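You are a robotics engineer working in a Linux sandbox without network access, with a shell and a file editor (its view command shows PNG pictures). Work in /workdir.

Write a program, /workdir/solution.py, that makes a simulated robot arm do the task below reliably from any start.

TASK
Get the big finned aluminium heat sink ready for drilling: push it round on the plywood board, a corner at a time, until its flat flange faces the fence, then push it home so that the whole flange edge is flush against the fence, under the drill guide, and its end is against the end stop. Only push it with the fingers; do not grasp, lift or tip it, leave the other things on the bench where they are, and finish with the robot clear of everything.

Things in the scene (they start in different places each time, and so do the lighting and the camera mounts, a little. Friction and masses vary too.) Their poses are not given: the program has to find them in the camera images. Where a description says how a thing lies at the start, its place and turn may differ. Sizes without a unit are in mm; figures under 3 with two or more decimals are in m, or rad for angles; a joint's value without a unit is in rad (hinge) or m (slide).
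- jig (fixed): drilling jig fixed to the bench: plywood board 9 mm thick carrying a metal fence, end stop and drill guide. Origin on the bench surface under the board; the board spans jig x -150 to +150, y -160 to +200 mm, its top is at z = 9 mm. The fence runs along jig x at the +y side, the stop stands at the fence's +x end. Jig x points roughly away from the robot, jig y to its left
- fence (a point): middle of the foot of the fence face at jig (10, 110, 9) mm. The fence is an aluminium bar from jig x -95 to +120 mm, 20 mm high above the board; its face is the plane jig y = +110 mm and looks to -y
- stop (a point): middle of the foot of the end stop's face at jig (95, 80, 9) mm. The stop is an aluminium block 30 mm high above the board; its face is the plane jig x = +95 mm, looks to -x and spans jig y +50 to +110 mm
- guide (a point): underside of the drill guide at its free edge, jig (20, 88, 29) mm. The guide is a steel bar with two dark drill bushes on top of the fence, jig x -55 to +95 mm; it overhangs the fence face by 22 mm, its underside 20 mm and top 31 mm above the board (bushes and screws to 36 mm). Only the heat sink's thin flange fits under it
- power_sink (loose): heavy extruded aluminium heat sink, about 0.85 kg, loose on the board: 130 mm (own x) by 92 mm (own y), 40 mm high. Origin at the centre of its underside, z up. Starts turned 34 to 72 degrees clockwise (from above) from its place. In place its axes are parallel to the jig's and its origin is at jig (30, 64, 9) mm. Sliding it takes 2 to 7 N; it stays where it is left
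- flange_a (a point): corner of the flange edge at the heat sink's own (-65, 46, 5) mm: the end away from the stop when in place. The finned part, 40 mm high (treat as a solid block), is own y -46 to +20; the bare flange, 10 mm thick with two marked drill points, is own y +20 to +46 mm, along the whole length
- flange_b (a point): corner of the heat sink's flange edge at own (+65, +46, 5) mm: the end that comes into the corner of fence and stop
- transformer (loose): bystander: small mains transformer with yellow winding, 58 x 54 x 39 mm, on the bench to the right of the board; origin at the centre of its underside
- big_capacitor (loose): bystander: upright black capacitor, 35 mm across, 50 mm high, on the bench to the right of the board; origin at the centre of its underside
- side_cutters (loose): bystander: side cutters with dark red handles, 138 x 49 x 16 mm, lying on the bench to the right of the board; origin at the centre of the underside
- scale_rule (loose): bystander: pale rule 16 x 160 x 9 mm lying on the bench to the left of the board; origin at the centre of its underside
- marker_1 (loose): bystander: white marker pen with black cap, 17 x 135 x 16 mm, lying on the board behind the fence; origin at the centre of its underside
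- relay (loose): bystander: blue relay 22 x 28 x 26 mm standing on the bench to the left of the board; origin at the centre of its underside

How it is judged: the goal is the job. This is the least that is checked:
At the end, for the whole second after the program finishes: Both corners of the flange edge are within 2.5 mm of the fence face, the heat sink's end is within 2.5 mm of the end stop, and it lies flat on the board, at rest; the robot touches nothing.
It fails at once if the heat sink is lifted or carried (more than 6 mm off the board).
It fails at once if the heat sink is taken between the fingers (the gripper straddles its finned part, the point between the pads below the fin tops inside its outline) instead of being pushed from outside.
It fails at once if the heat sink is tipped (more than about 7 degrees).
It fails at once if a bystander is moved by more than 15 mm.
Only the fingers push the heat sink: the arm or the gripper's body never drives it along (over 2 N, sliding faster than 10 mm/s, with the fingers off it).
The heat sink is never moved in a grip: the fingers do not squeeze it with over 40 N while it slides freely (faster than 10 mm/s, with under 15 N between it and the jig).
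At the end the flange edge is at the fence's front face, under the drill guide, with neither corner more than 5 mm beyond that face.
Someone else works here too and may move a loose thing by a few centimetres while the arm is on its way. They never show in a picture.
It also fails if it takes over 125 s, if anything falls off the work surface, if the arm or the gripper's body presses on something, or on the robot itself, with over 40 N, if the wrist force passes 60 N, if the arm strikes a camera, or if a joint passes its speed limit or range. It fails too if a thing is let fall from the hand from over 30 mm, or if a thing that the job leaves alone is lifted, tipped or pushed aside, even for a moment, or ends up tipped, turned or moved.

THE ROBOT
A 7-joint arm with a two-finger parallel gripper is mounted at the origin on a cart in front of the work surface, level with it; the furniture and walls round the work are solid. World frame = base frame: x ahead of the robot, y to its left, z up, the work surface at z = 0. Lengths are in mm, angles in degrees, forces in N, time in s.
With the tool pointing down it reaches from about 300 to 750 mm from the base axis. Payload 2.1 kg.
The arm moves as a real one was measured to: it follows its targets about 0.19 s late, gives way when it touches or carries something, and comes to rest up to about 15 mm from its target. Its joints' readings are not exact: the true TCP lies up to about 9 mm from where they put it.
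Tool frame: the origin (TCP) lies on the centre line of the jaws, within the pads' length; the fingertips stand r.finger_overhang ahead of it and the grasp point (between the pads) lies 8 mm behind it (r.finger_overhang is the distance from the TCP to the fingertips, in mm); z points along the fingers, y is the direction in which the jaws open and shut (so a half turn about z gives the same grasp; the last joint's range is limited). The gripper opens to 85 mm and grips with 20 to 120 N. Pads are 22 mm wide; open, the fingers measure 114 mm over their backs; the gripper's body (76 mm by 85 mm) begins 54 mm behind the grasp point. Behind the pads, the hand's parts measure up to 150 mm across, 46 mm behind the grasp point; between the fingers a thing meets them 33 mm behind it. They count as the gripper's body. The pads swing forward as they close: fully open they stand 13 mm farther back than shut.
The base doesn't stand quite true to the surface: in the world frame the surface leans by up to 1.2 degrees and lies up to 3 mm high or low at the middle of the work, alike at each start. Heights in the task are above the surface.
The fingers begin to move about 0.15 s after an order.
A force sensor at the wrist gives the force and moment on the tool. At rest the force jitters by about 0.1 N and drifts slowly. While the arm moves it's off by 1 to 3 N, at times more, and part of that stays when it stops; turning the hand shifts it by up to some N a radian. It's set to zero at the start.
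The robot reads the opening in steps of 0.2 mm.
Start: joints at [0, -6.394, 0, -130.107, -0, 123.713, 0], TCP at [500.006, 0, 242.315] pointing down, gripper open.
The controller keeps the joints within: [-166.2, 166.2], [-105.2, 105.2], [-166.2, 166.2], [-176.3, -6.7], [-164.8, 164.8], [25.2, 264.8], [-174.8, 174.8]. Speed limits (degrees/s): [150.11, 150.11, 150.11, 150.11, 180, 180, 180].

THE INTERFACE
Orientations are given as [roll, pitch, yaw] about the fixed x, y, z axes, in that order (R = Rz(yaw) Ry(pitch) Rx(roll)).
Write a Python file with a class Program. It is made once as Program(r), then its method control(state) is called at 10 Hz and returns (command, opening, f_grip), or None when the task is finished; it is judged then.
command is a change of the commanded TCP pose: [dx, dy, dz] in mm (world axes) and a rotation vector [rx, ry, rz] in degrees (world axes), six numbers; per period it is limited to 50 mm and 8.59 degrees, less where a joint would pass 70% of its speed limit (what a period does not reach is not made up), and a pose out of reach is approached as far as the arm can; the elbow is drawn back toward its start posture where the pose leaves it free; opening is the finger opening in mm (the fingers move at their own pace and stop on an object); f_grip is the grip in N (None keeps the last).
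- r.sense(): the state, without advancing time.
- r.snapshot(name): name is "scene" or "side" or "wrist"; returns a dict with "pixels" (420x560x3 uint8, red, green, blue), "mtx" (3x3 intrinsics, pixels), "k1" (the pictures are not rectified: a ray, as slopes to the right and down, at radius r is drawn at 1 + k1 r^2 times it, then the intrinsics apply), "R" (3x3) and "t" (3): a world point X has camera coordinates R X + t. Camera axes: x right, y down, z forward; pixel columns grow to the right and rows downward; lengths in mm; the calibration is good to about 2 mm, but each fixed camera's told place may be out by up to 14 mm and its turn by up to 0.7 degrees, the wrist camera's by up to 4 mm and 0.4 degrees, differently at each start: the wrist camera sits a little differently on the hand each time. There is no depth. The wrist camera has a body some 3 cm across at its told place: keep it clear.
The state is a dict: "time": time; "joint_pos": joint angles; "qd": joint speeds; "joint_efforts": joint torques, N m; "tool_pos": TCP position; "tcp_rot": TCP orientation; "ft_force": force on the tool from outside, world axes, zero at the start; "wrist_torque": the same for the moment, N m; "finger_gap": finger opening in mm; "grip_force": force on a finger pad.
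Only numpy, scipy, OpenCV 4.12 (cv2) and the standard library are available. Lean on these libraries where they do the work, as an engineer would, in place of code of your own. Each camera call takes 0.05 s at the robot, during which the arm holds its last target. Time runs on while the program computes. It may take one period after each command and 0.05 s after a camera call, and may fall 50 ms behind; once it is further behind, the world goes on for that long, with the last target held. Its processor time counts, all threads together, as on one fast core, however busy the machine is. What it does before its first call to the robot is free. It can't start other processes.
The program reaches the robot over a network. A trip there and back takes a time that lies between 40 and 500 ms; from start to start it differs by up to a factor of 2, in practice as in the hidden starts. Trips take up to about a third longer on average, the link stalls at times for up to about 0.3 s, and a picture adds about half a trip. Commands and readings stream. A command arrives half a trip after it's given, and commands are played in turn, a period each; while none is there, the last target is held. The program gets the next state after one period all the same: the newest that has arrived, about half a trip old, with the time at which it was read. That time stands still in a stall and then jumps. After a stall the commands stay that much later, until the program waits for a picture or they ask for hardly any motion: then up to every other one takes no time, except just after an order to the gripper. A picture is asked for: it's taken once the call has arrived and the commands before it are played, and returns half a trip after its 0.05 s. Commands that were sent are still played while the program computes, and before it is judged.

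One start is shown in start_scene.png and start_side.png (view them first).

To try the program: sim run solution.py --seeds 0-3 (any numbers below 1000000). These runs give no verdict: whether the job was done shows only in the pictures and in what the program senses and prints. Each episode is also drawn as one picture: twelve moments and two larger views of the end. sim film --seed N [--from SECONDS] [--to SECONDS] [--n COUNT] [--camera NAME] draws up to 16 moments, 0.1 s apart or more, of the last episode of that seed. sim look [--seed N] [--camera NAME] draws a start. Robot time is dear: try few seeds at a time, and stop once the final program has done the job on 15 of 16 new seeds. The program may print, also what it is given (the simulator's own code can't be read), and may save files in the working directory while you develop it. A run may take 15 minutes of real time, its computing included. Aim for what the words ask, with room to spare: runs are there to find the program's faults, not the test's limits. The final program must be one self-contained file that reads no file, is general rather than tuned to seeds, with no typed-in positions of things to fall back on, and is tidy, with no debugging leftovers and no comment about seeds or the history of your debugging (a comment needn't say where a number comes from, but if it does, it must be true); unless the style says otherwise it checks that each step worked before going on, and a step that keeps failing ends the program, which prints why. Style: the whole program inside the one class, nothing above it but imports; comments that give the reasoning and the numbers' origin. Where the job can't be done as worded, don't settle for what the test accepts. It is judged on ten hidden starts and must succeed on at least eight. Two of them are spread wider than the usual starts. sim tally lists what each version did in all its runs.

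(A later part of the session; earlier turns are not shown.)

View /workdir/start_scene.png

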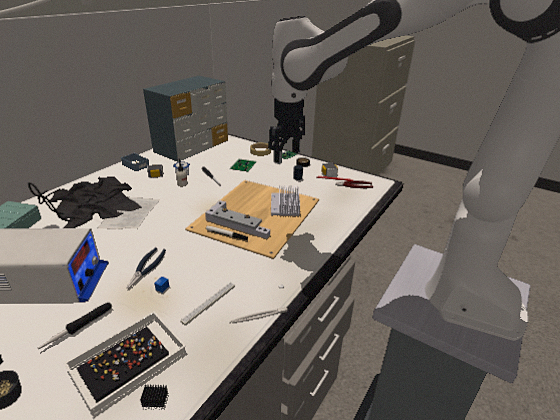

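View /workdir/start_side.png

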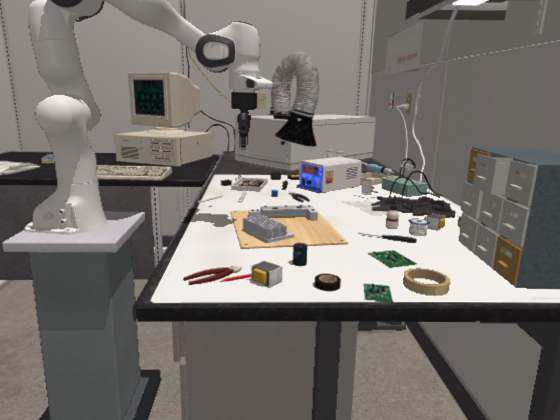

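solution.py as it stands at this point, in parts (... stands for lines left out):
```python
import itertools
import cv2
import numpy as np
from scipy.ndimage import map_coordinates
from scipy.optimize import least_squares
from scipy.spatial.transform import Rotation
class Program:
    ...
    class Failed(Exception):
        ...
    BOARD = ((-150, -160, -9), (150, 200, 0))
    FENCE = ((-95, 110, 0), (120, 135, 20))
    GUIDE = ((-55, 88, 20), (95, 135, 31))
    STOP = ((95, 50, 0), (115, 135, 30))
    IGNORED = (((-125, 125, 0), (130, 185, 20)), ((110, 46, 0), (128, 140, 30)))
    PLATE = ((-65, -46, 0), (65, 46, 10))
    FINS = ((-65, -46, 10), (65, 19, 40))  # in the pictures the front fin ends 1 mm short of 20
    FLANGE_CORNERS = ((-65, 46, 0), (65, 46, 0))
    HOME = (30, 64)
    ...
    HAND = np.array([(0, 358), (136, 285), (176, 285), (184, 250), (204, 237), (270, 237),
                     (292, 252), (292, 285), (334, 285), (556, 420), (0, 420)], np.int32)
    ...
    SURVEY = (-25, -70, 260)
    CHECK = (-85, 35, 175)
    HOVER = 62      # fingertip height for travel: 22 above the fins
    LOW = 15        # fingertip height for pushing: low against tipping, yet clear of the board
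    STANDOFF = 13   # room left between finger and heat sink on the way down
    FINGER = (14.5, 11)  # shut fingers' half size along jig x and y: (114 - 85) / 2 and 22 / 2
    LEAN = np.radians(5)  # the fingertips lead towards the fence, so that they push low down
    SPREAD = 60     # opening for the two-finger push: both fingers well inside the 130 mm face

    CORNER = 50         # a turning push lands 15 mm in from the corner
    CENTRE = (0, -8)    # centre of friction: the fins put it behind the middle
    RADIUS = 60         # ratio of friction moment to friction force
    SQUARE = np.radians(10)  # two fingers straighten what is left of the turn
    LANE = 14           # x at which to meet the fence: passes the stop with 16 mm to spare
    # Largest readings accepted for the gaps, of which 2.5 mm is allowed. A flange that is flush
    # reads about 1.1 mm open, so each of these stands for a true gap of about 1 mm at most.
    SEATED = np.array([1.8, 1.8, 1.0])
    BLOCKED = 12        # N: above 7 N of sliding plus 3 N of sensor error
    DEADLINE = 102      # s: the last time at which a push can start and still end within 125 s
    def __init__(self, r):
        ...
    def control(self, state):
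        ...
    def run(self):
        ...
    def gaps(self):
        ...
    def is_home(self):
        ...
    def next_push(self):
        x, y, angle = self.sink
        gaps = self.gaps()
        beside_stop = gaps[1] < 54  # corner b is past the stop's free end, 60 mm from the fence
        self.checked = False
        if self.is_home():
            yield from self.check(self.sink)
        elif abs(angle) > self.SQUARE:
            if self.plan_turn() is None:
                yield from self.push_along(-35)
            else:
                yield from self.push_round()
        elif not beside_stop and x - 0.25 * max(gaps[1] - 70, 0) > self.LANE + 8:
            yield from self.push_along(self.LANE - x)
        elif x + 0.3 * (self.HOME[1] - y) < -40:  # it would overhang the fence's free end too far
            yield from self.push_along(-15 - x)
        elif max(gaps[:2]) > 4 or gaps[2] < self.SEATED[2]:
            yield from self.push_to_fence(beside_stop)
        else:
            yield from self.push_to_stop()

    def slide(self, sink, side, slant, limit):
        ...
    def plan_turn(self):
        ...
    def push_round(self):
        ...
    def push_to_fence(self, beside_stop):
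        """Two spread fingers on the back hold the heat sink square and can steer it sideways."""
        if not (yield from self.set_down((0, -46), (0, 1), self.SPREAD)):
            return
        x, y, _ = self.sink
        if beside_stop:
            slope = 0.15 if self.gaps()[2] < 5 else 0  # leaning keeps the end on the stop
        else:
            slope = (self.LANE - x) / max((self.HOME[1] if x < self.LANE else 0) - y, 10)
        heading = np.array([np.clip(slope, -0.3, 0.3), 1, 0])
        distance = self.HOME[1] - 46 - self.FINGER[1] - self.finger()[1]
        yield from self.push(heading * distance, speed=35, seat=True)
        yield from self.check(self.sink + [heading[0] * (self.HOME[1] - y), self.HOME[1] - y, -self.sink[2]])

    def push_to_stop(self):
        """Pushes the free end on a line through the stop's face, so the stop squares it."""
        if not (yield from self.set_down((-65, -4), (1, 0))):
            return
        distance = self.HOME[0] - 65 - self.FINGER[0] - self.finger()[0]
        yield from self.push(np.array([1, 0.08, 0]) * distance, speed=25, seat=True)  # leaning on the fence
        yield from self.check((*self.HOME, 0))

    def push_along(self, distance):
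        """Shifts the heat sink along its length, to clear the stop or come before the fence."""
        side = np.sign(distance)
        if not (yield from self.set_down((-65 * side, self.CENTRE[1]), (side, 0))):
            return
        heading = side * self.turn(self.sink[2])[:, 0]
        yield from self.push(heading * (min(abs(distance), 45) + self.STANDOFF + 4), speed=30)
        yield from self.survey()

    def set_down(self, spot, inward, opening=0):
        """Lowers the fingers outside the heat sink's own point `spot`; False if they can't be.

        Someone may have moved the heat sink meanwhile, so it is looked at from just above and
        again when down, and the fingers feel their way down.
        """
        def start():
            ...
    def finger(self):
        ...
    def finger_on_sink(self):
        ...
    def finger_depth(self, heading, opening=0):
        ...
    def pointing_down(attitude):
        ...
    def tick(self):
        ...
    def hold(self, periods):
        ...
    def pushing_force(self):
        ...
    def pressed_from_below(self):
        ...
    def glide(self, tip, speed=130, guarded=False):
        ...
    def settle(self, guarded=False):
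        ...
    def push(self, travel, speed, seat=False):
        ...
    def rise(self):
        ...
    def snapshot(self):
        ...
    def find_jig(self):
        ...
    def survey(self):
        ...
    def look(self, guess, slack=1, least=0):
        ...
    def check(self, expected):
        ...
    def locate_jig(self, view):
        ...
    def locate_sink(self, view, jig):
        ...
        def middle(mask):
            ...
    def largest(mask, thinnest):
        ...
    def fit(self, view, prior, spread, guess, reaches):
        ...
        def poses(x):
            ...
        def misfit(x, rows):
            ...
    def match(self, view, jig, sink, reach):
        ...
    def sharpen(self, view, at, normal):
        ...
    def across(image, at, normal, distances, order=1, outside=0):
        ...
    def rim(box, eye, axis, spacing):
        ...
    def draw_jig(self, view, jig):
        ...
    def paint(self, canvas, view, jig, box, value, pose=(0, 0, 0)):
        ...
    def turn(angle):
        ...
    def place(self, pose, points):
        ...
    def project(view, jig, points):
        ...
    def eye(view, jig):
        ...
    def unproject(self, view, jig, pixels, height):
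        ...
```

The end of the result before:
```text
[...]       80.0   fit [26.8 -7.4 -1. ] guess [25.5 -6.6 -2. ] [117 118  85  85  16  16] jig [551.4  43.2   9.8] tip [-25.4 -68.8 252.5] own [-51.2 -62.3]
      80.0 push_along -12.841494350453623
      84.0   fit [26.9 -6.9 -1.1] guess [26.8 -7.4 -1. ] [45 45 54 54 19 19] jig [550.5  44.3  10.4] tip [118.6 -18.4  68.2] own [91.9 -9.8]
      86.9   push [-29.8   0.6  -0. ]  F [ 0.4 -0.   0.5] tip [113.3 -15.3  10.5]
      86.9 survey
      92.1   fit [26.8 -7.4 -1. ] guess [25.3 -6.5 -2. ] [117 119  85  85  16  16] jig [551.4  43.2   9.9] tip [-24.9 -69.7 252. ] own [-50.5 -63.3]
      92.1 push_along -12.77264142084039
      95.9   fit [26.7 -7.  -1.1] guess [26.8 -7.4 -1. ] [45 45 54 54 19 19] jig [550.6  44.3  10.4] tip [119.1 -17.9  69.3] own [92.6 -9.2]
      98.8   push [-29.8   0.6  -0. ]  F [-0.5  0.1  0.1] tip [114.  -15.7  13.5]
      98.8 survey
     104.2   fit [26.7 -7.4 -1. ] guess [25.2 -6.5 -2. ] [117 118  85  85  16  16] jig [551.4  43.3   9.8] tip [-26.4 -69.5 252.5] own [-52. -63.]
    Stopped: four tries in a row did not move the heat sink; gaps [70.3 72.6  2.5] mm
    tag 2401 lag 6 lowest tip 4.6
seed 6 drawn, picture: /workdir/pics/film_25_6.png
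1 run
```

```bash
cd /workdir; python3 - <<'E'
s=open('solution.py').read()
def rep(a,b,n=1):
    global s
    assert s.count(a)==n,(a,s.count(a))
    s=s.replace(a,b)
rep('''        heading = side * self.turn(self.sink[2])[:, 0]
        yield from self.push(heading * (min(abs(distance), 45) + self.STANDOFF + 4), speed=30)
        yield from self.survey()
''','''        heading = side * self.turn(self.sink[2])[:, 0]
        end = self.place(self.sink, (-65 * side, 0, 0))
        goal = end @ heading - self.finger_depth(heading) + min(abs(distance), 50)
        for _ in range(3):  # joint friction can swallow 17 mm of a push, so what is short is made up
            short = goal - self.finger() @ heading
            if short < 4 or (yield from self.push(heading * short, speed=30)):
                break
            yield from self.settle()
        yield from self.survey()
''')
rep("yield from self.push_along(self.LANE - x)","yield from self.push_along(self.LANE - 6 - x)")
rep('''        if beside_stop:
            slope = 0.15 if self.gaps()[2] < 5 else 0  # leaning keeps the end on the stop
        else:
            slope = (self.LANE - x) / max((self.HOME[1] if x < self.LANE else 0) - y, 10)
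        heading = np.array([np.clip(slope, -0.3, 0.3), 1, 0])
''','''        if x < self.LANE:
            slope = (self.LANE - x) / max(self.HOME[1] - y, 10)
        elif beside_stop:
            slope = 0.15 if self.gaps()[2] < 5 else 0  # slanting keeps the end on the stop
        else:
            slope = (self.LANE - x) / max(-y, 10)  # the flange reaches the stop at about y = 0
        heading = np.array([np.clip(slope, -self.STEER, self.STEER), 1, 0])
''')
rep("x + 0.3 * (self.HOME[1] - y)","x + self.STEER * (self.HOME[1] - y)")
rep("x - 0.25 * max(gaps[1] - 70, 0) > self.LANE + 8:","x - self.STEER * max(gaps[1] - 75, 0) > self.LANE + 8:  # it would hit the stop")
rep("    LANE = 14 ","    STEER = 0.3         # sideways slope that two fingers can give without slipping\n    LANE = 14 ")
rep("    RADIUS = 60         # ratio of friction moment to friction force\n","    RADIUS = 60         # friction moment over force: between 43 for an even load and 80 on the corners\n")
rep("# centre of friction: the fins put it behind the middle","# estimated centre of friction: the fins put it behind the middle")
rep("# leaning on the fence","# slanted to the fence")
open('solution.py','w').write(s)
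E
(cat solution.py dev/wrap.txt; echo "MODE=3"; cat dev/fault.txt) > dev/f3.py; sim run dev/f3.py --seeds 6 | grep -v ' fit '; sed -n 1,300p solution.py; awk 'length>118' solution.py
```

```text
seed 6: ran (75.49 s, 1.11 s of it while the program computed)
  peaks (forces smoothed over 0.04 s; joint_speed as a share of its limit): {'wrist_N': 17.01, 'joint_speed': 0.35}
  printed:
       0.9 survey
       4.4 push_round
      10.7   push [11.7  7.   0. ]  F [0.  0.4 0.2] tip [ -60.4 -137.2   18.8]
      12.2   push [46.1 18.5  0. ]  F [ 1.2  1.3 -2.1] tip [ -15.8 -121.7   16.9]
      14.9   push [39.1 30.6  0. ]  F [ 1.2  1.  -1.1] tip [ 23.6 -90.3  14.8]
      16.7   push [ 6.4 14.6  0. ]  F [0.5 1.4 0.3] tip [ 35.5 -81.4  13.4]
      19.3 FAULT onto stop
      19.3 push_along 45
      26.3   push [57.3  2.1  0. ]  F [ 2.2  0.5 -2.7] tip [-43.2 -18.7  16.3]
      26.9 survey
      31.1 push_along -41.77693886899025
      38.8   push [-54.8  -2.3  -0. ]  F [-1.7 -0.   1.2] tip [115.2 -13.1  10.8]
      39.9   push [-14.2  -0.6  -0. ]  F [-2.2 -0.4  1.2] tip [101.7 -14.   14.8]
      40.7 survey
      45.5 push_to_fence False
      56.8   push [ 0.  85.5  0. ] blocked F [ 2.2 12.3 -7.1] tip [10.5  8.6 10.5]
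      61.4 push_to_stop
      69.7   push [34.5  2.8  0. ] blocked F [12.   3.3 -5.7] tip [-50.6  62.9  14.4]
    Heat sink home; gaps at flange a, flange b, stop: [ 1.2  1.1 -0.5] mm
    tag 2438 lag 6 lowest tip 5.8
seed 6 drawn, picture: /workdir/pics/film_26_6.png
1 run
import itertools

import cv2
import numpy as np
from scipy.ndimage import map_coordinates
from scipy.optimize import least_squares
from scipy.spatial.transform import Rotation


class Program:
    """Turns the heat sink by a corner, then pushes it to the fence and on to the stop.

    All seeing is done with the wrist camera, whose errors move with the fingers: the known
    shapes are fitted to the edges between plywood and metal. Each push is chosen from the last
    pose seen, so one that fell short, or a heat sink moved by someone else, just leads to another.

    Lengths are in mm and angles in rad. `jig` is (rotation, origin) of the jig frame, with z = 0
    raised to the top of the board; `sink` is the heat sink's (x, y, turn) in that frame.
    """

    class Failed(Exception):
        """The job can't be finished; the message says why."""

    # Boxes as (low corner, high corner), from the task's description. The backs of fence, guide
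    # and stop are not given: they lie inside the IGNORED boxes, which also cover the marker pen.
    BOARD = ((-150, -160, -9), (150, 200, 0))
    FENCE = ((-95, 110, 0), (120, 135, 20))
    GUIDE = ((-55, 88, 20), (95, 135, 31))
    STOP = ((95, 50, 0), (115, 135, 30))
    IGNORED = (((-125, 125, 0), (130, 185, 20)), ((110, 46, 0), (128, 140, 30)))
    PLATE = ((-65, -46, 0), (65, 46, 10))
    FINS = ((-65, -46, 10), (65, 19, 40))  # in the pictures the front fin ends 1 mm short of 20
    FLANGE_CORNERS = ((-65, 46, 0), (65, 46, 0))
    HOME = (30, 64)

    # The shut gripper's outline in the wrist picture (pixels), with room for the mount's play.
    HAND = np.array([(0, 358), (136, 285), (176, 285), (184, 250), (204, 237), (270, 237),
                     (292, 252), (292, 285), (334, 285), (556, 420), (0, 420)], np.int32)

    # Fingertip places in the jig frame for looking. SURVEY shows the whole working side of the
    # board; CHECK is closer and sees the free end of a heat sink that lies at the fence.
    SURVEY = (-25, -70, 260)
    CHECK = (-85, 35, 175)
    HOVER = 62      # fingertip height for travel: 22 above the fins
    LOW = 15        # fingertip height for pushing: low against tipping, yet clear of the board
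    STANDOFF = 13   # room left between finger and heat sink on the way down
    FINGER = (14.5, 11)  # shut fingers' half size along jig x and y: (114 - 85) / 2 and 22 / 2
    LEAN = np.radians(5)  # the fingertips lead towards the fence, so that they push low down
    SPREAD = 60     # opening for the two-finger push: both fingers well inside the 130 mm face

    CORNER = 50         # a turning push lands 15 mm in from the corner
    CENTRE = (0, -8)    # estimated centre of friction: the fins put it behind the middle
    RADIUS = 60         # friction moment over force: between 43 for an even load and 80 on the corners
    SQUARE = np.radians(10)  # two fingers straighten what is left of the turn
    STEER = 0.3         # sideways slope that two fingers can give without slipping
    LANE = 14           # x at which to meet the fence: passes the stop with 16 mm to spare
    # Largest readings accepted for the gaps, of which 2.5 mm is allowed. A flange that is flush
    # reads about 1.1 mm open, so each of these stands for a true gap of about 1 mm at most.
    SEATED = np.array([1.8, 1.8, 1.0])
    BLOCKED = 12        # N: above 7 N of sliding plus 3 N of sensor error
    DEADLINE = 102      # s: the last time at which a push can start and still end within 125 s

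    def __init__(self, r):
        self.r = r
        self.state = r.sense()
        self.target = np.array(self.state["tool_pos"], float)
        self.attitude = np.radians(self.state["tcp_rot"][1:])  # pitch and yaw
        self.trim = np.zeros(6)
        self.sent = self.target.copy(), self.pointing_down(self.attitude)
        self.history = []
        self.lag = 8
        self.opening = 0
        self.contact = None  # direction of the push under way
        self.rest_force = np.zeros(3)
        self.surveyed = self.jig = self.sink = None
        self.checked = False  # whether `sink` was measured from CHECK, the view that SEATED is meant for
        self.steps = self.run()

    def control(self, state):
        self.state = state
        return next(self.steps, None)

    # ------------------------------------------------------------------ the job

    def run(self):
        try:
            self.find_jig()
            yield from self.survey()
            fruitless = 0
            while not (self.checked and self.is_home()):
                if fruitless == 4:
                    raise self.Failed("four tries in a row did not move the heat sink; gaps %s mm"
                                      % np.round(self.gaps(), 1))
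                if self.state["time"] > self.DEADLINE:
                    raise self.Failed("out of time with gaps of %s mm" % np.round(self.gaps(), 1))
                before = self.gaps()
                yield from self.next_push()
                fruitless = fruitless + 1 if np.abs(self.gaps() - before).max() < 2 else 0
            print("Heat sink home; gaps at flange a, flange b, stop: %s mm" % np.round(self.gaps(), 1))
        except self.Failed as reason:
            print("Stopped:", reason)
            if self.jig is not None:
                yield from self.rise()
                yield from self.settle()

    def gaps(self):
        """Flange corners a and b to the fence, and the heat sink's end to the stop."""
        a, b, end = self.place(self.sink, self.FLANGE_CORNERS + ((65, -14, 0),))
        return np.array([110 - a[1], 110 - b[1], 95 - max(b[0], end[0])])

    def is_home(self):
        return np.all(self.gaps() < self.SEATED) and np.all(self.gaps() > -3)

    def next_push(self):
        x, y, angle = self.sink
        gaps = self.gaps()
        beside_stop = gaps[1] < 54  # corner b is past the stop's free end, 60 mm from the fence
        self.checked = False
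        if self.is_home():
            yield from self.check(self.sink)
        elif abs(angle) > self.SQUARE:
            if self.plan_turn() is None:
                yield from self.push_along(-35)
            else:
                yield from self.push_round()
        elif not beside_stop and x - self.STEER * max(gaps[1] - 75, 0) > self.LANE + 8:  # it would hit the stop
            yield from self.push_along(self.LANE - 6 - x)
        elif x + self.STEER * (self.HOME[1] - y) < -40:  # it would overhang the fence's free end too far
            yield from self.push_along(-15 - x)
        elif max(gaps[:2]) > 4 or gaps[2] < self.SEATED[2]:
            yield from self.push_to_fence(beside_stop)
        else:
            yield from self.push_to_stop()

    def slide(self, sink, side, slant, limit):
        """Predicts a corner push of up to `limit` mm: (poses passed, finger's displacement).

        Quasi-static pushing with an ellipsoidal friction limit surface and a finger that sticks.
        """
        arm = np.array([side * self.CORNER, -46]) - self.CENTRE
        heading = np.array([side * np.sin(slant), np.cos(slant)])
        rate = (arm[0] * heading[1] - arm[1] * heading[0]) / (self.RADIUS ** 2 + arm @ arm)
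        drift = heading - rate * np.array([46, side * self.CORNER])
        poses, travel, step = [np.array(sink)], np.zeros(2), 2.0
        while side * poses[-1][2] < 0 and step * len(poses) <= limit:
            R = self.turn(poses[-1][2])[:2, :2]
            poses.append(poses[-1] + step * np.r_[R @ drift, rate])
            travel += step * R @ heading
        return poses, travel

    def plan_turn(self):
        """The slant of the corner push that ends nearest the lane; None if all hit the stop."""
        side, options = -np.sign(self.sink[2]), []
        for slant in np.radians([-10, 0, 10, 20, 30]):  # within the fingers' friction cone
            poses, _ = self.slide(self.sink, side, slant, 400)
            corner = np.array([self.place(pose, self.FLANGE_CORNERS[1]) for pose in poses])
            if not np.any((corner[:, 0] > max(92, corner[0, 0] + 3)) & (corner[:, 1] > 45)):
                x, y, _ = poses[-1]
                options.append((abs(x - self.LANE + 5) + 2 * max(y - 25, 0) + 20 * abs(slant - 0.2), slant))
        return min(options)[1] if options else None

    def push_round(self):
        """Pushes behind one corner in short strokes, looking after each."""
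        side = -np.sign(self.sink[2])
        if not (yield from self.set_down((side * self.CORNER, -46), (0, 1))):
            return
        while self.state["time"] < self.DEADLINE:
            slant = self.plan_turn()
            if slant is None:
                break
            normal = self.turn(self.sink[2])[:, 1]
            gap = max(-46 - self.finger_on_sink()[1] - self.finger_depth(normal), 0)
            poses, travel = self.slide(self.sink, side, slant, 50)
            legs = ([gap * normal] if gap > 3 else []) + [np.r_[travel, 0]]
            blocked = False
            for leg in legs:
                blocked = blocked or (yield from self.push(leg, speed=35))
            yield from self.settle()
            before = self.sink[2]
            if not self.look(poses[-1]):
                yield from self.survey()
                return
            if (blocked or side * self.sink[2] > -0.6 * self.SQUARE or side * (self.sink[2] - before) < 0.02
                    or not 30 < side * self.finger_on_sink()[0] < 64):
                break
        yield from self.rise()

    def push_to_fence(self, beside_stop):
        """Two spread fingers on the back hold the heat sink square and can steer it sideways."""
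        if not (yield from self.set_down((0, -46), (0, 1), self.SPREAD)):
            return
        x, y, _ = self.sink
        if x < self.LANE:
            slope = (self.LANE - x) / max(self.HOME[1] - y, 10)
        elif beside_stop:
            slope = 0.15 if self.gaps()[2] < 5 else 0  # slanting keeps the end on the stop
        else:
            slope = (self.LANE - x) / max(-y, 10)  # the flange reaches the stop at about y = 0
        heading = np.array([np.clip(slope, -self.STEER, self.STEER), 1, 0])
        distance = self.HOME[1] - 46 - self.FINGER[1] - self.finger()[1]
        yield from self.push(heading * distance, speed=35, seat=True)
        yield from self.check(self.sink + [heading[0] * (self.HOME[1] - y), self.HOME[1] - y, -self.sink[2]])

    def push_to_stop(self):
        """Pushes the free end on a line through the stop's face, so the stop squares it."""
        if not (yield from self.set_down((-65, -4), (1, 0))):
            return
        distance = self.HOME[0] - 65 - self.FINGER[0] - self.finger()[0]
        yield from self.push(np.array([1, 0.08, 0]) * distance, speed=25, seat=True)  # slanted to the fence
        yield from self.check((*self.HOME, 0))

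    def push_along(self, distance):
        """Shifts the heat sink along its length, to clear the stop or come before the fence."""
        side = np.sign(distance)
        if not (yield from self.set_down((-65 * side, self.CENTRE[1]), (side, 0))):
            return
        heading = side * self.turn(self.sink[2])[:, 0]
        end = self.place(self.sink, (-65 * side, 0, 0))
        goal = end @ heading - self.finger_depth(heading) + min(abs(distance), 50)
        for _ in range(3):  # joint friction can swallow 17 mm of a push, so what is short is made up
            short = goal - self.finger() @ heading
            if short < 4 or (yield from self.push(heading * short, speed=30)):
                break
            yield from self.settle()
        yield from self.survey()

    def set_down(self, spot, inward, opening=0):
        """Lowers the fingers outside the heat sink's own point `spot`; False if they can't be.

        Someone may have moved the heat sink meanwhile, so it is looked at from just above and
        again when down, and the fingers feel their way down.
        """
        def start():
            heading = self.turn(self.sink[2]) @ [*inward, 0]
            depth = self.finger_depth(heading, opening) + self.STANDOFF
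            return (self.place(self.sink, (*spot, 0)) - depth * heading)[:2]

        # Joint friction swings the hand some 12 mm sideways as it starts down, so the way down
        # begins above the hover, and the trim has taken that out before the fingers are low.
        yield from self.rise()
        yield from self.glide((*start(), self.HOVER + 22))
        for height in (self.HOVER, self.LOW):
            planned = start()
            self.rest_force = np.array(self.state["ft_force"])
            guarded = height == self.LOW
            landed = yield from self.glide((*planned, height), speed=40, guarded=guarded)
            landed = landed or (yield from self.settle(guarded))
            hidden = guarded and inward[0] != 0  # down at an end, the hand hides most of the heat sink
            if landed or not (hidden or self.look(self.sink)):
                yield from self.survey()
                return False
            if np.linalg.norm(start() - planned) > 10:
                return False
        if opening:
            self.opening = opening
            yield from self.glide((*start(), self.LOW - 5))  # spread pads stand 5 mm higher (measured)
            yield from self.hold(3)
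        self.rest_force = np.array(self.state["ft_force"])
        return True

    def finger(self):
        """The shut fingertips' place in the jig frame, by the joints' readings."""
        return self.jig[0].T @ (self.state["tool_pos"] - self.jig[1]) - [0, 0, self.r.finger_overhang]

    def finger_on_sink(self):
        return self.turn(-self.sink[2]) @ (self.finger() - [self.sink[0], self.sink[1], 0])

    def finger_depth(self, heading, opening=0):
        """How far the fingers stand out from their middle in a jig direction."""
        return np.abs(heading[:2]) @ [self.FINGER[0] + opening / 2, self.FINGER[1]]

    # ------------------------------------------------------------------ moving

    @staticmethod
    def pointing_down(attitude):
        return Rotation.from_euler("xyz", [np.pi, *attitude])

    def tick(self):
        """One period's command towards `target` and `attitude`.

        Joint friction leaves the arm off its command, so a trim is added: the difference between
        what was sent `lag` periods ago and where the arm is now. Along the line of travel that
        difference is mostly delay, and along a push it is the push itself, so both are left out.
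        Under load the trim rests: a finger that sticks would wind it up.
        """
        self.history = self.history[-(self.lag + 3):] + [(self.target.copy(), self.attitude, *self.sent)]
        if len(self.history) > self.lag and self.pushing_force() < 5:
            _, _, position, rotation = self.history[-self.lag]
            actual = Rotation.from_euler("xyz", self.state["tcp_rot"], degrees=True)
            change = np.r_[position - self.state["tool_pos"], (rotation * actual.inv()).as_rotvec()] - self.trim
            moves = np.array([past[0] for past in self.history]) - self.target
            if self.contact is not None:
                moves = np.vstack([moves, 10 * self.contact])
            _, extent, lines = np.linalg.svd(moves, full_matrices=False)
            for line in lines[extent > 3]:
                change[:3] -= line * (line @ change[:3])
            if np.abs(self.attitude - self.history[0][1]).max() > 0.01:
                change[3:] = 0
            limit = np.array([18, 18, 18, 0.06, 0.06, 0.1])
            self.trim = np.clip(self.trim + 0.2 * change, -limit, limit)
```

```bash
cd /workdir; sim run solution.py --seeds 100-107
```

```text
seed 100: ran (49.56 s, 0.57 s of it while the program computed)
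  peaks (forces smoothed over 0.04 s; joint_speed as a share of its limit): {'wrist_N': 16.92, 'joint_speed': 0.31}
  printed:
    Heat sink home; gaps at flange a, flange b, stop: [ 0.6  0.6 -0.3] mm
seed 101: ran (47.83 s, 0.66 s of it while the program computed)
  peaks (forces smoothed over 0.04 s; joint_speed as a share of its limit): {'wrist_N': 16.13, 'joint_speed': 0.28}
  printed:
    Heat sink home; gaps at flange a, flange b, stop: [ 1.1  1.2 -0.6] mm
seed 102: ran (45.03 s, 0.51 s of it while the program computed)
  peaks (forces smoothed over 0.04 s; joint_speed as a share of its limit): {'wrist_N': 15.24, 'joint_speed': 0.34}
  printed:
    Heat sink home; gaps at flange a, flange b, stop: [ 0.8  1.  -0.3] mm
seed 103: ran (52.93 s, 0.57 s of it while the program computed)
  peaks (forces smoothed over 0.04 s; joint_speed as a share of its limit): {'wrist_N': 17.06, 'joint_speed': 0.31}
  printed:
    Heat sink home; gaps at flange a, flange b, stop: [ 0.7  0.9 -0.5] mm
seed 104: ran (46.74 s, 0.39 s of it while the program computed)
  peaks (forces smoothed over 0.04 s; joint_speed as a share of its limit): {'wrist_N': 15.65, 'joint_speed': 0.32}
  printed:
    Heat sink home; gaps at flange a, flange b, stop: [ 1.3  1.1 -0.5] mm
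seed 105: ran (45.74 s, 0.33 s of it while the program computed)
  peaks (forces smoothed over 0.04 s; joint_speed as a share of its limit): {'wrist_N': 17.08, 'joint_speed': 0.31}
  printed:
    Heat sink home; gaps at flange a, flange b, stop: [ 0.7  0.8 -0.5] mm
seed 106: ran (46.46 s, 0.55 s of it while the program computed)
  peaks (forces smoothed over 0.04 s; joint_speed as a share of its limit): {'wrist_N': 16.6, 'joint_speed': 0.32}
  printed:
    Heat sink home; gaps at flange a, flange b, stop: [ 1.1  1.1 -0.4] mm
seed 107: ran (47.97 s, 0.53 s of it while the program computed)
  peaks (forces smoothed over 0.04 s; joint_speed as a share of its limit): {'wrist_N': 15.59, 'joint_speed': 0.34}
  printed:
    Heat sink home; gaps at flange a, flange b, stop: [ 1.2  1.2 -0.6] mm
seed 100 drawn, picture: /workdir/pics/film_34_100.png
seed 101 drawn, picture: /workdir/pics/film_34_101.png
seed 102 drawn, picture: /workdir/pics/film_34_102.png
seed 103 drawn, picture: /workdir/pics/film_34_103.png
seed 104 drawn, picture: /workdir/pics/film_34_104.png
seed 105 drawn, picture: /workdir/pics/film_34_105.png
seed 106 drawn, picture: /workdir/pics/film_34_106.png
seed 107 drawn, picture: /workdir/pics/film_34_107.png
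8 run
```

View /workdir/pics/film_34_103.png

```bash
cd /workdir; sim film --seed 101 --from 8 --to 44 --n 16 --camera side
```

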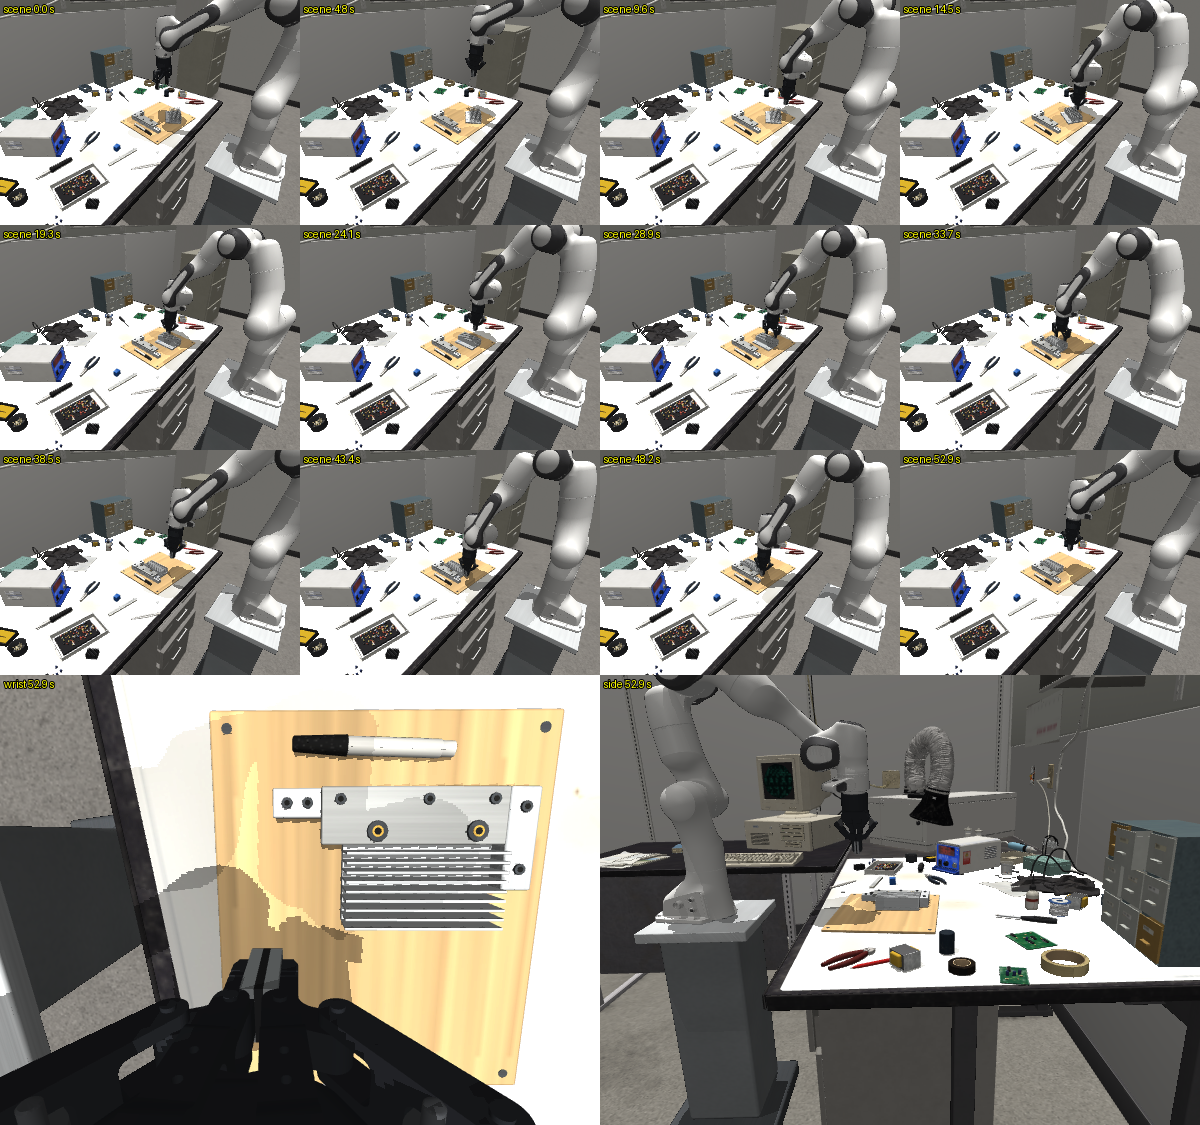

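```text
picture: /workdir/pics/part_0_101.png
```

```bash
cd /workdir; sim run solution.py --seeds 108-115
```

View /workdir/pics/part_0_101.png

```text
seed 108: ran (51.19 s, 0.51 s of it while the program computed)
  peaks (forces smoothed over 0.04 s; joint_speed as a share of its limit): {'wrist_N': 16.98, 'joint_speed': 0.33}
  printed:
    Heat sink home; gaps at flange a, flange b, stop: [ 1.1  0.8 -0.7] mm
seed 109: ran (50.18 s, 0.56 s of it while the program computed)
  peaks (forces smoothed over 0.04 s; joint_speed as a share of its limit): {'wrist_N': 18.3, 'joint_speed': 0.34}
  printed:
    Heat sink home; gaps at flange a, flange b, stop: [ 0.7  0.9 -0.7] mm
seed 110: ran (46.78 s, 0.6 s of it while the program computed)
  peaks (forces smoothed over 0.04 s; joint_speed as a share of its limit): {'wrist_N': 16.23, 'joint_speed': 0.28}
  printed:
    Heat sink home; gaps at flange a, flange b, stop: [ 1.1  1.  -0.3] mm
seed 111: ran (51.01 s, 0.55 s of it while the program computed)
  peaks (forces smoothed over 0.04 s; joint_speed as a share of its limit): {'wrist_N': 16.28, 'joint_speed': 0.31}
  printed:
    Heat sink home; gaps at flange a, flange b, stop: [ 0.8  0.8 -0.4] mm
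seed 112: ran (50.48 s, 0.57 s of it while the program computed)
  peaks (forces smoothed over 0.04 s; joint_speed as a share of its limit): {'wrist_N': 18.15, 'joint_speed': 0.31}
  printed:
    Heat sink home; gaps at flange a, flange b, stop: [ 1.2  1.2 -0.5] mm
seed 113: ran (48.8 s, 0.62 s of it while the program computed)
  peaks (forces smoothed over 0.04 s; joint_speed as a share of its limit): {'wrist_N': 16.38, 'joint_speed': 0.32}
  printed:
    Heat sink home; gaps at flange a, flange b, stop: [ 1.   1.2 -0.6] mm
seed 114: ran (48.36 s, 0.56 s of it while the program computed)
  peaks (forces smoothed over 0.04 s; joint_speed as a share of its limit): {'wrist_N': 16.92, 'joint_speed': 0.32}
  printed:
    Heat sink home; gaps at flange a, flange b, stop: [ 0.9  0.9 -0.5] mm
seed 115: ran (50.86 s, 0.62 s of it while the program computed)
  peaks (forces smoothed over 0.04 s; joint_speed as a share of its limit): {'wrist_N': 17.54, 'joint_speed': 0.35}
  printed:
    Heat sink home; gaps at flange a, flange b, stop: [ 0.9  0.9 -0.5] mm
seed 108 drawn, picture: /workdir/pics/film_42_108.png
seed 109 drawn, picture: /workdir/pics/film_42_109.png
seed 110 drawn, picture: /workdir/pics/film_42_110.png
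seed 111 drawn, picture: /workdir/pics/film_42_111.png
seed 112 drawn, picture: /workdir/pics/film_42_112.png
seed 113 drawn, picture: /workdir/pics/film_42_113.png
seed 114 drawn, picture: /workdir/pics/film_42_114.png
seed 115 drawn, picture: /workdir/pics/film_42_115.png
8 run
```

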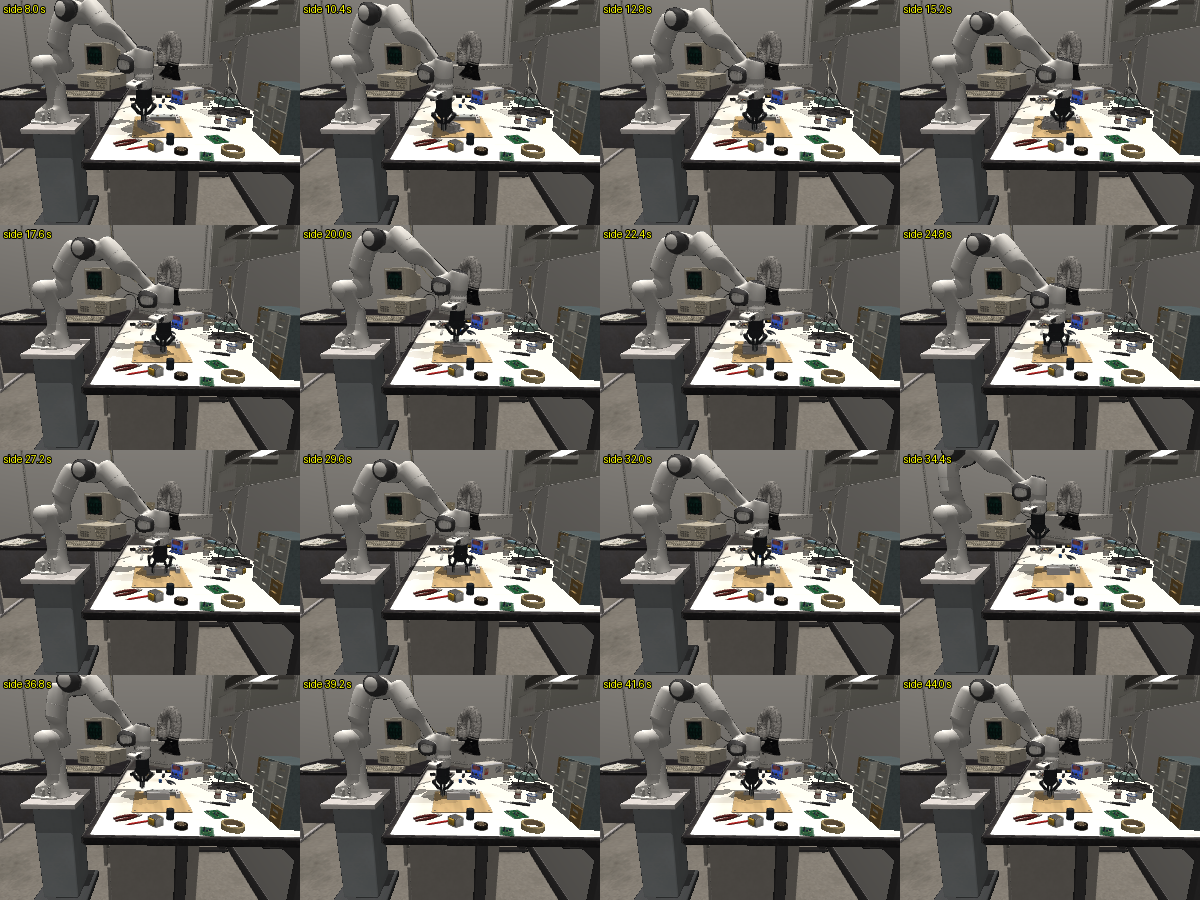

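```bash
cd /workdir; python3 - <<'E'
import cv2,numpy as np
I=[cv2.resize(cv2.imread(f'pics/film_{34 if s<108 else 42}_{s}.png')[675:1000,170:600],(430,325)) for s in range(100,116)]
cv2.imwrite('pics/ends.png',np.vstack([np.hstack(I[i:i+4]) for i in range(0,16,4)]))
E
sim tally; grep -n -i "seed\|pickle\|open(" solution.py
```

View /workdir/pics/ends.png

```text
versions 1-2: 5 runs
version 3, dev/logged.py: 2 runs, on seeds 0-1; peak wrist force 19 N, highest fall 0 mm, largest shift of a thing to be left alone 0 mm
version 4, dev/views.py: 4 runs, on seeds 1-4; peak wrist force 19 N, highest fall 0 mm, largest shift of a thing to be left alone 0 mm
version 5, dev/views.py: 1 runs, on seeds 4; peak wrist force 16 N, highest fall 0 mm, largest shift of a thing to be left alone 0 mm
version 6, dev/views.py: 1 runs, on seeds 0; peak wrist force 18 N, highest fall 0 mm, largest shift of a thing to be left alone 0 mm
version 7, dev/logged.py: 4 runs, on seeds 4-7; peak wrist force 18 N, highest fall 0 mm, largest shift of a thing to be left alone 0 mm
version 8, dev/logged.py: 4 runs, on seeds 7-10; peak wrist force 17 N, highest fall 0 mm, largest shift of a thing to be left alone 0 mm
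version 9, dev/f0.py: 1 runs, on seeds 11; peak wrist force 16 N, highest fall 0 mm, largest shift of a thing to be left alone 0 mm
version 10, dev/f1.py: 1 runs, on seeds 18; peak wrist force 17 N, highest fall 0 mm, largest shift of a thing to be left alone 0 mm
version 11, dev/f2.py: 1 runs, on seeds 12; peak wrist force 16 N, highest fall 0 mm, largest shift of a thing to be left alone 0 mm
version 12, dev/f3.py: 1 runs, on seeds 6; peak wrist force 4 N, highest fall 0 mm, largest shift of a thing to be left alone 0 mm
version 13, dev/f3.py: 1 runs, on seeds 6; peak wrist force 17 N, highest fall 0 mm, largest shift of a thing to be left alone 0 mm
version 14, solution.py as it stands: 16 runs, on seeds 100-115; peak wrist force 18 N, highest fall 0 mm, largest shift of a thing to be left alone 0 mm
```

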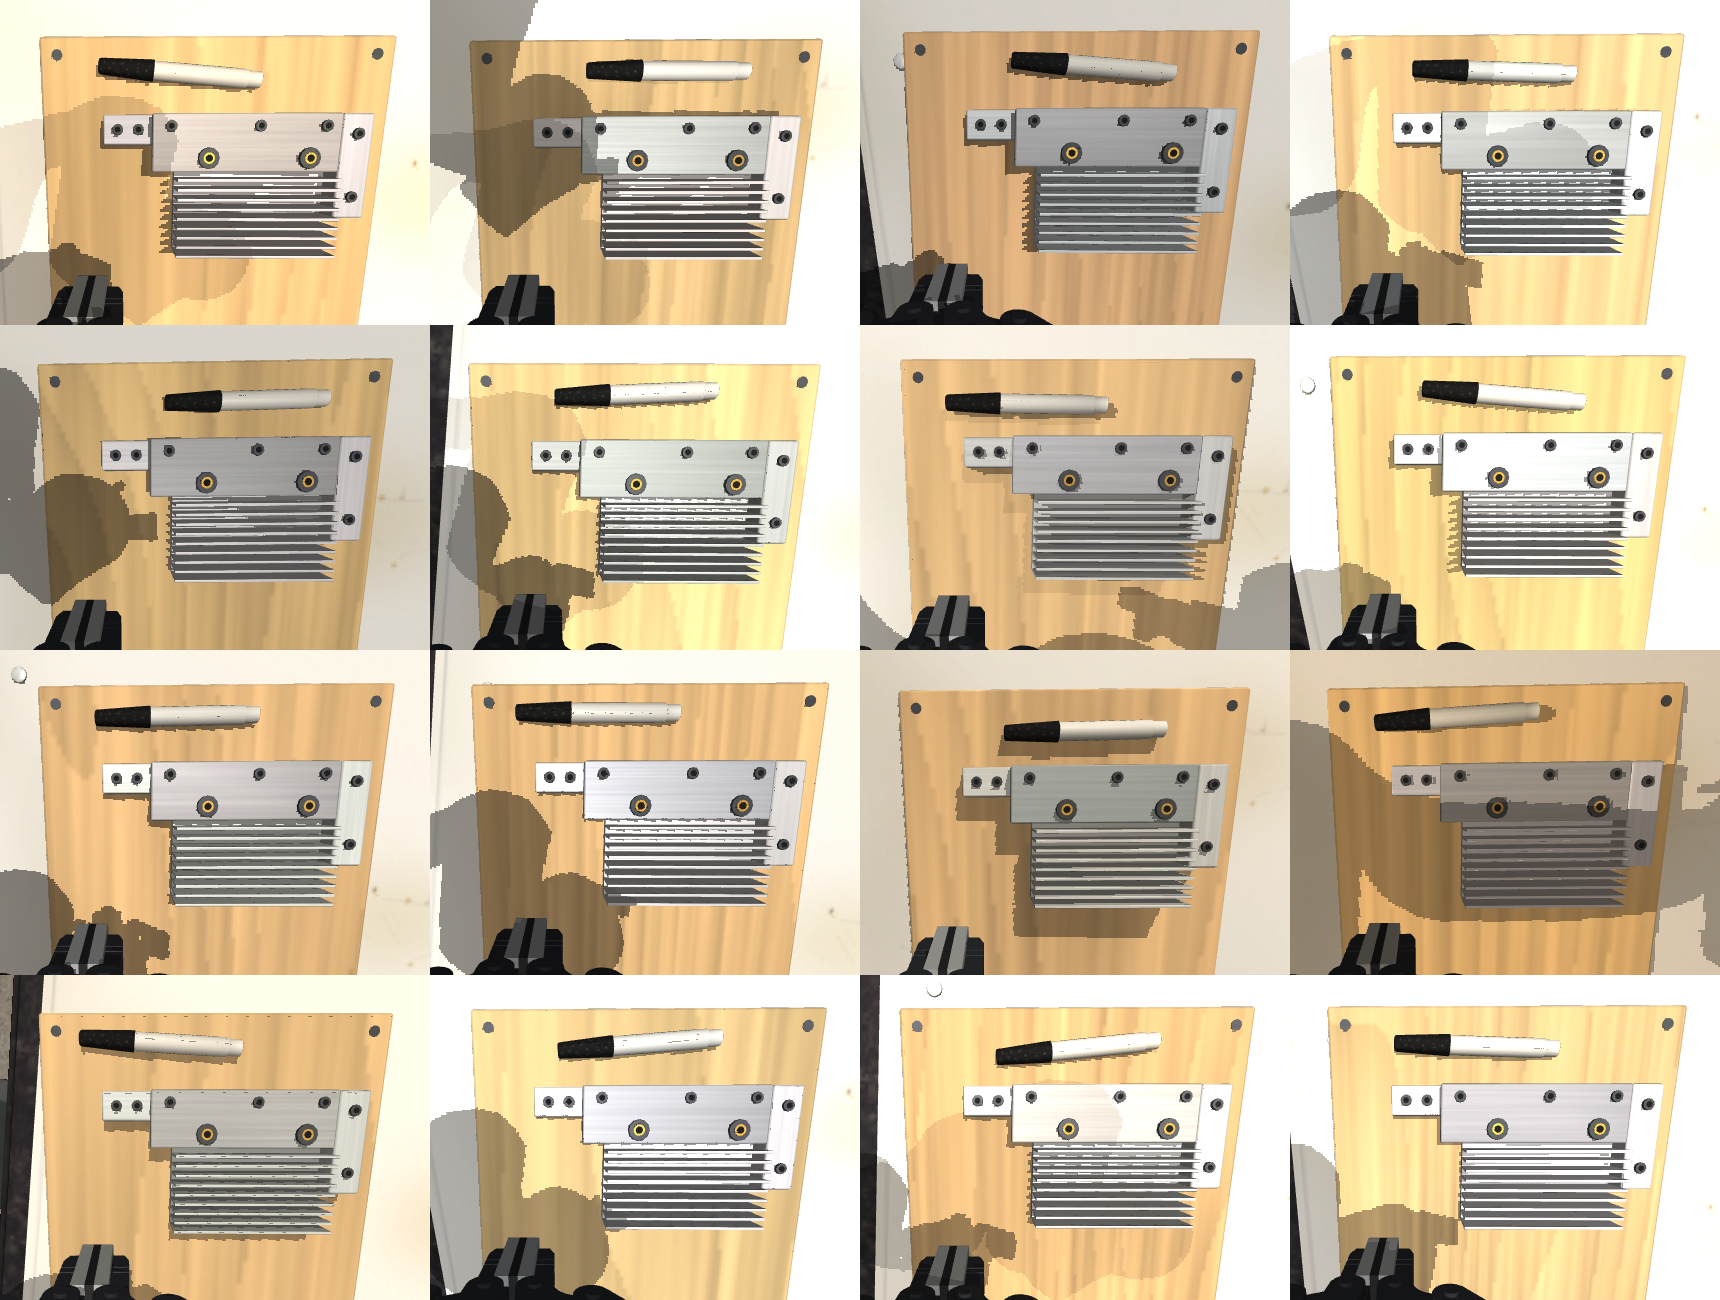

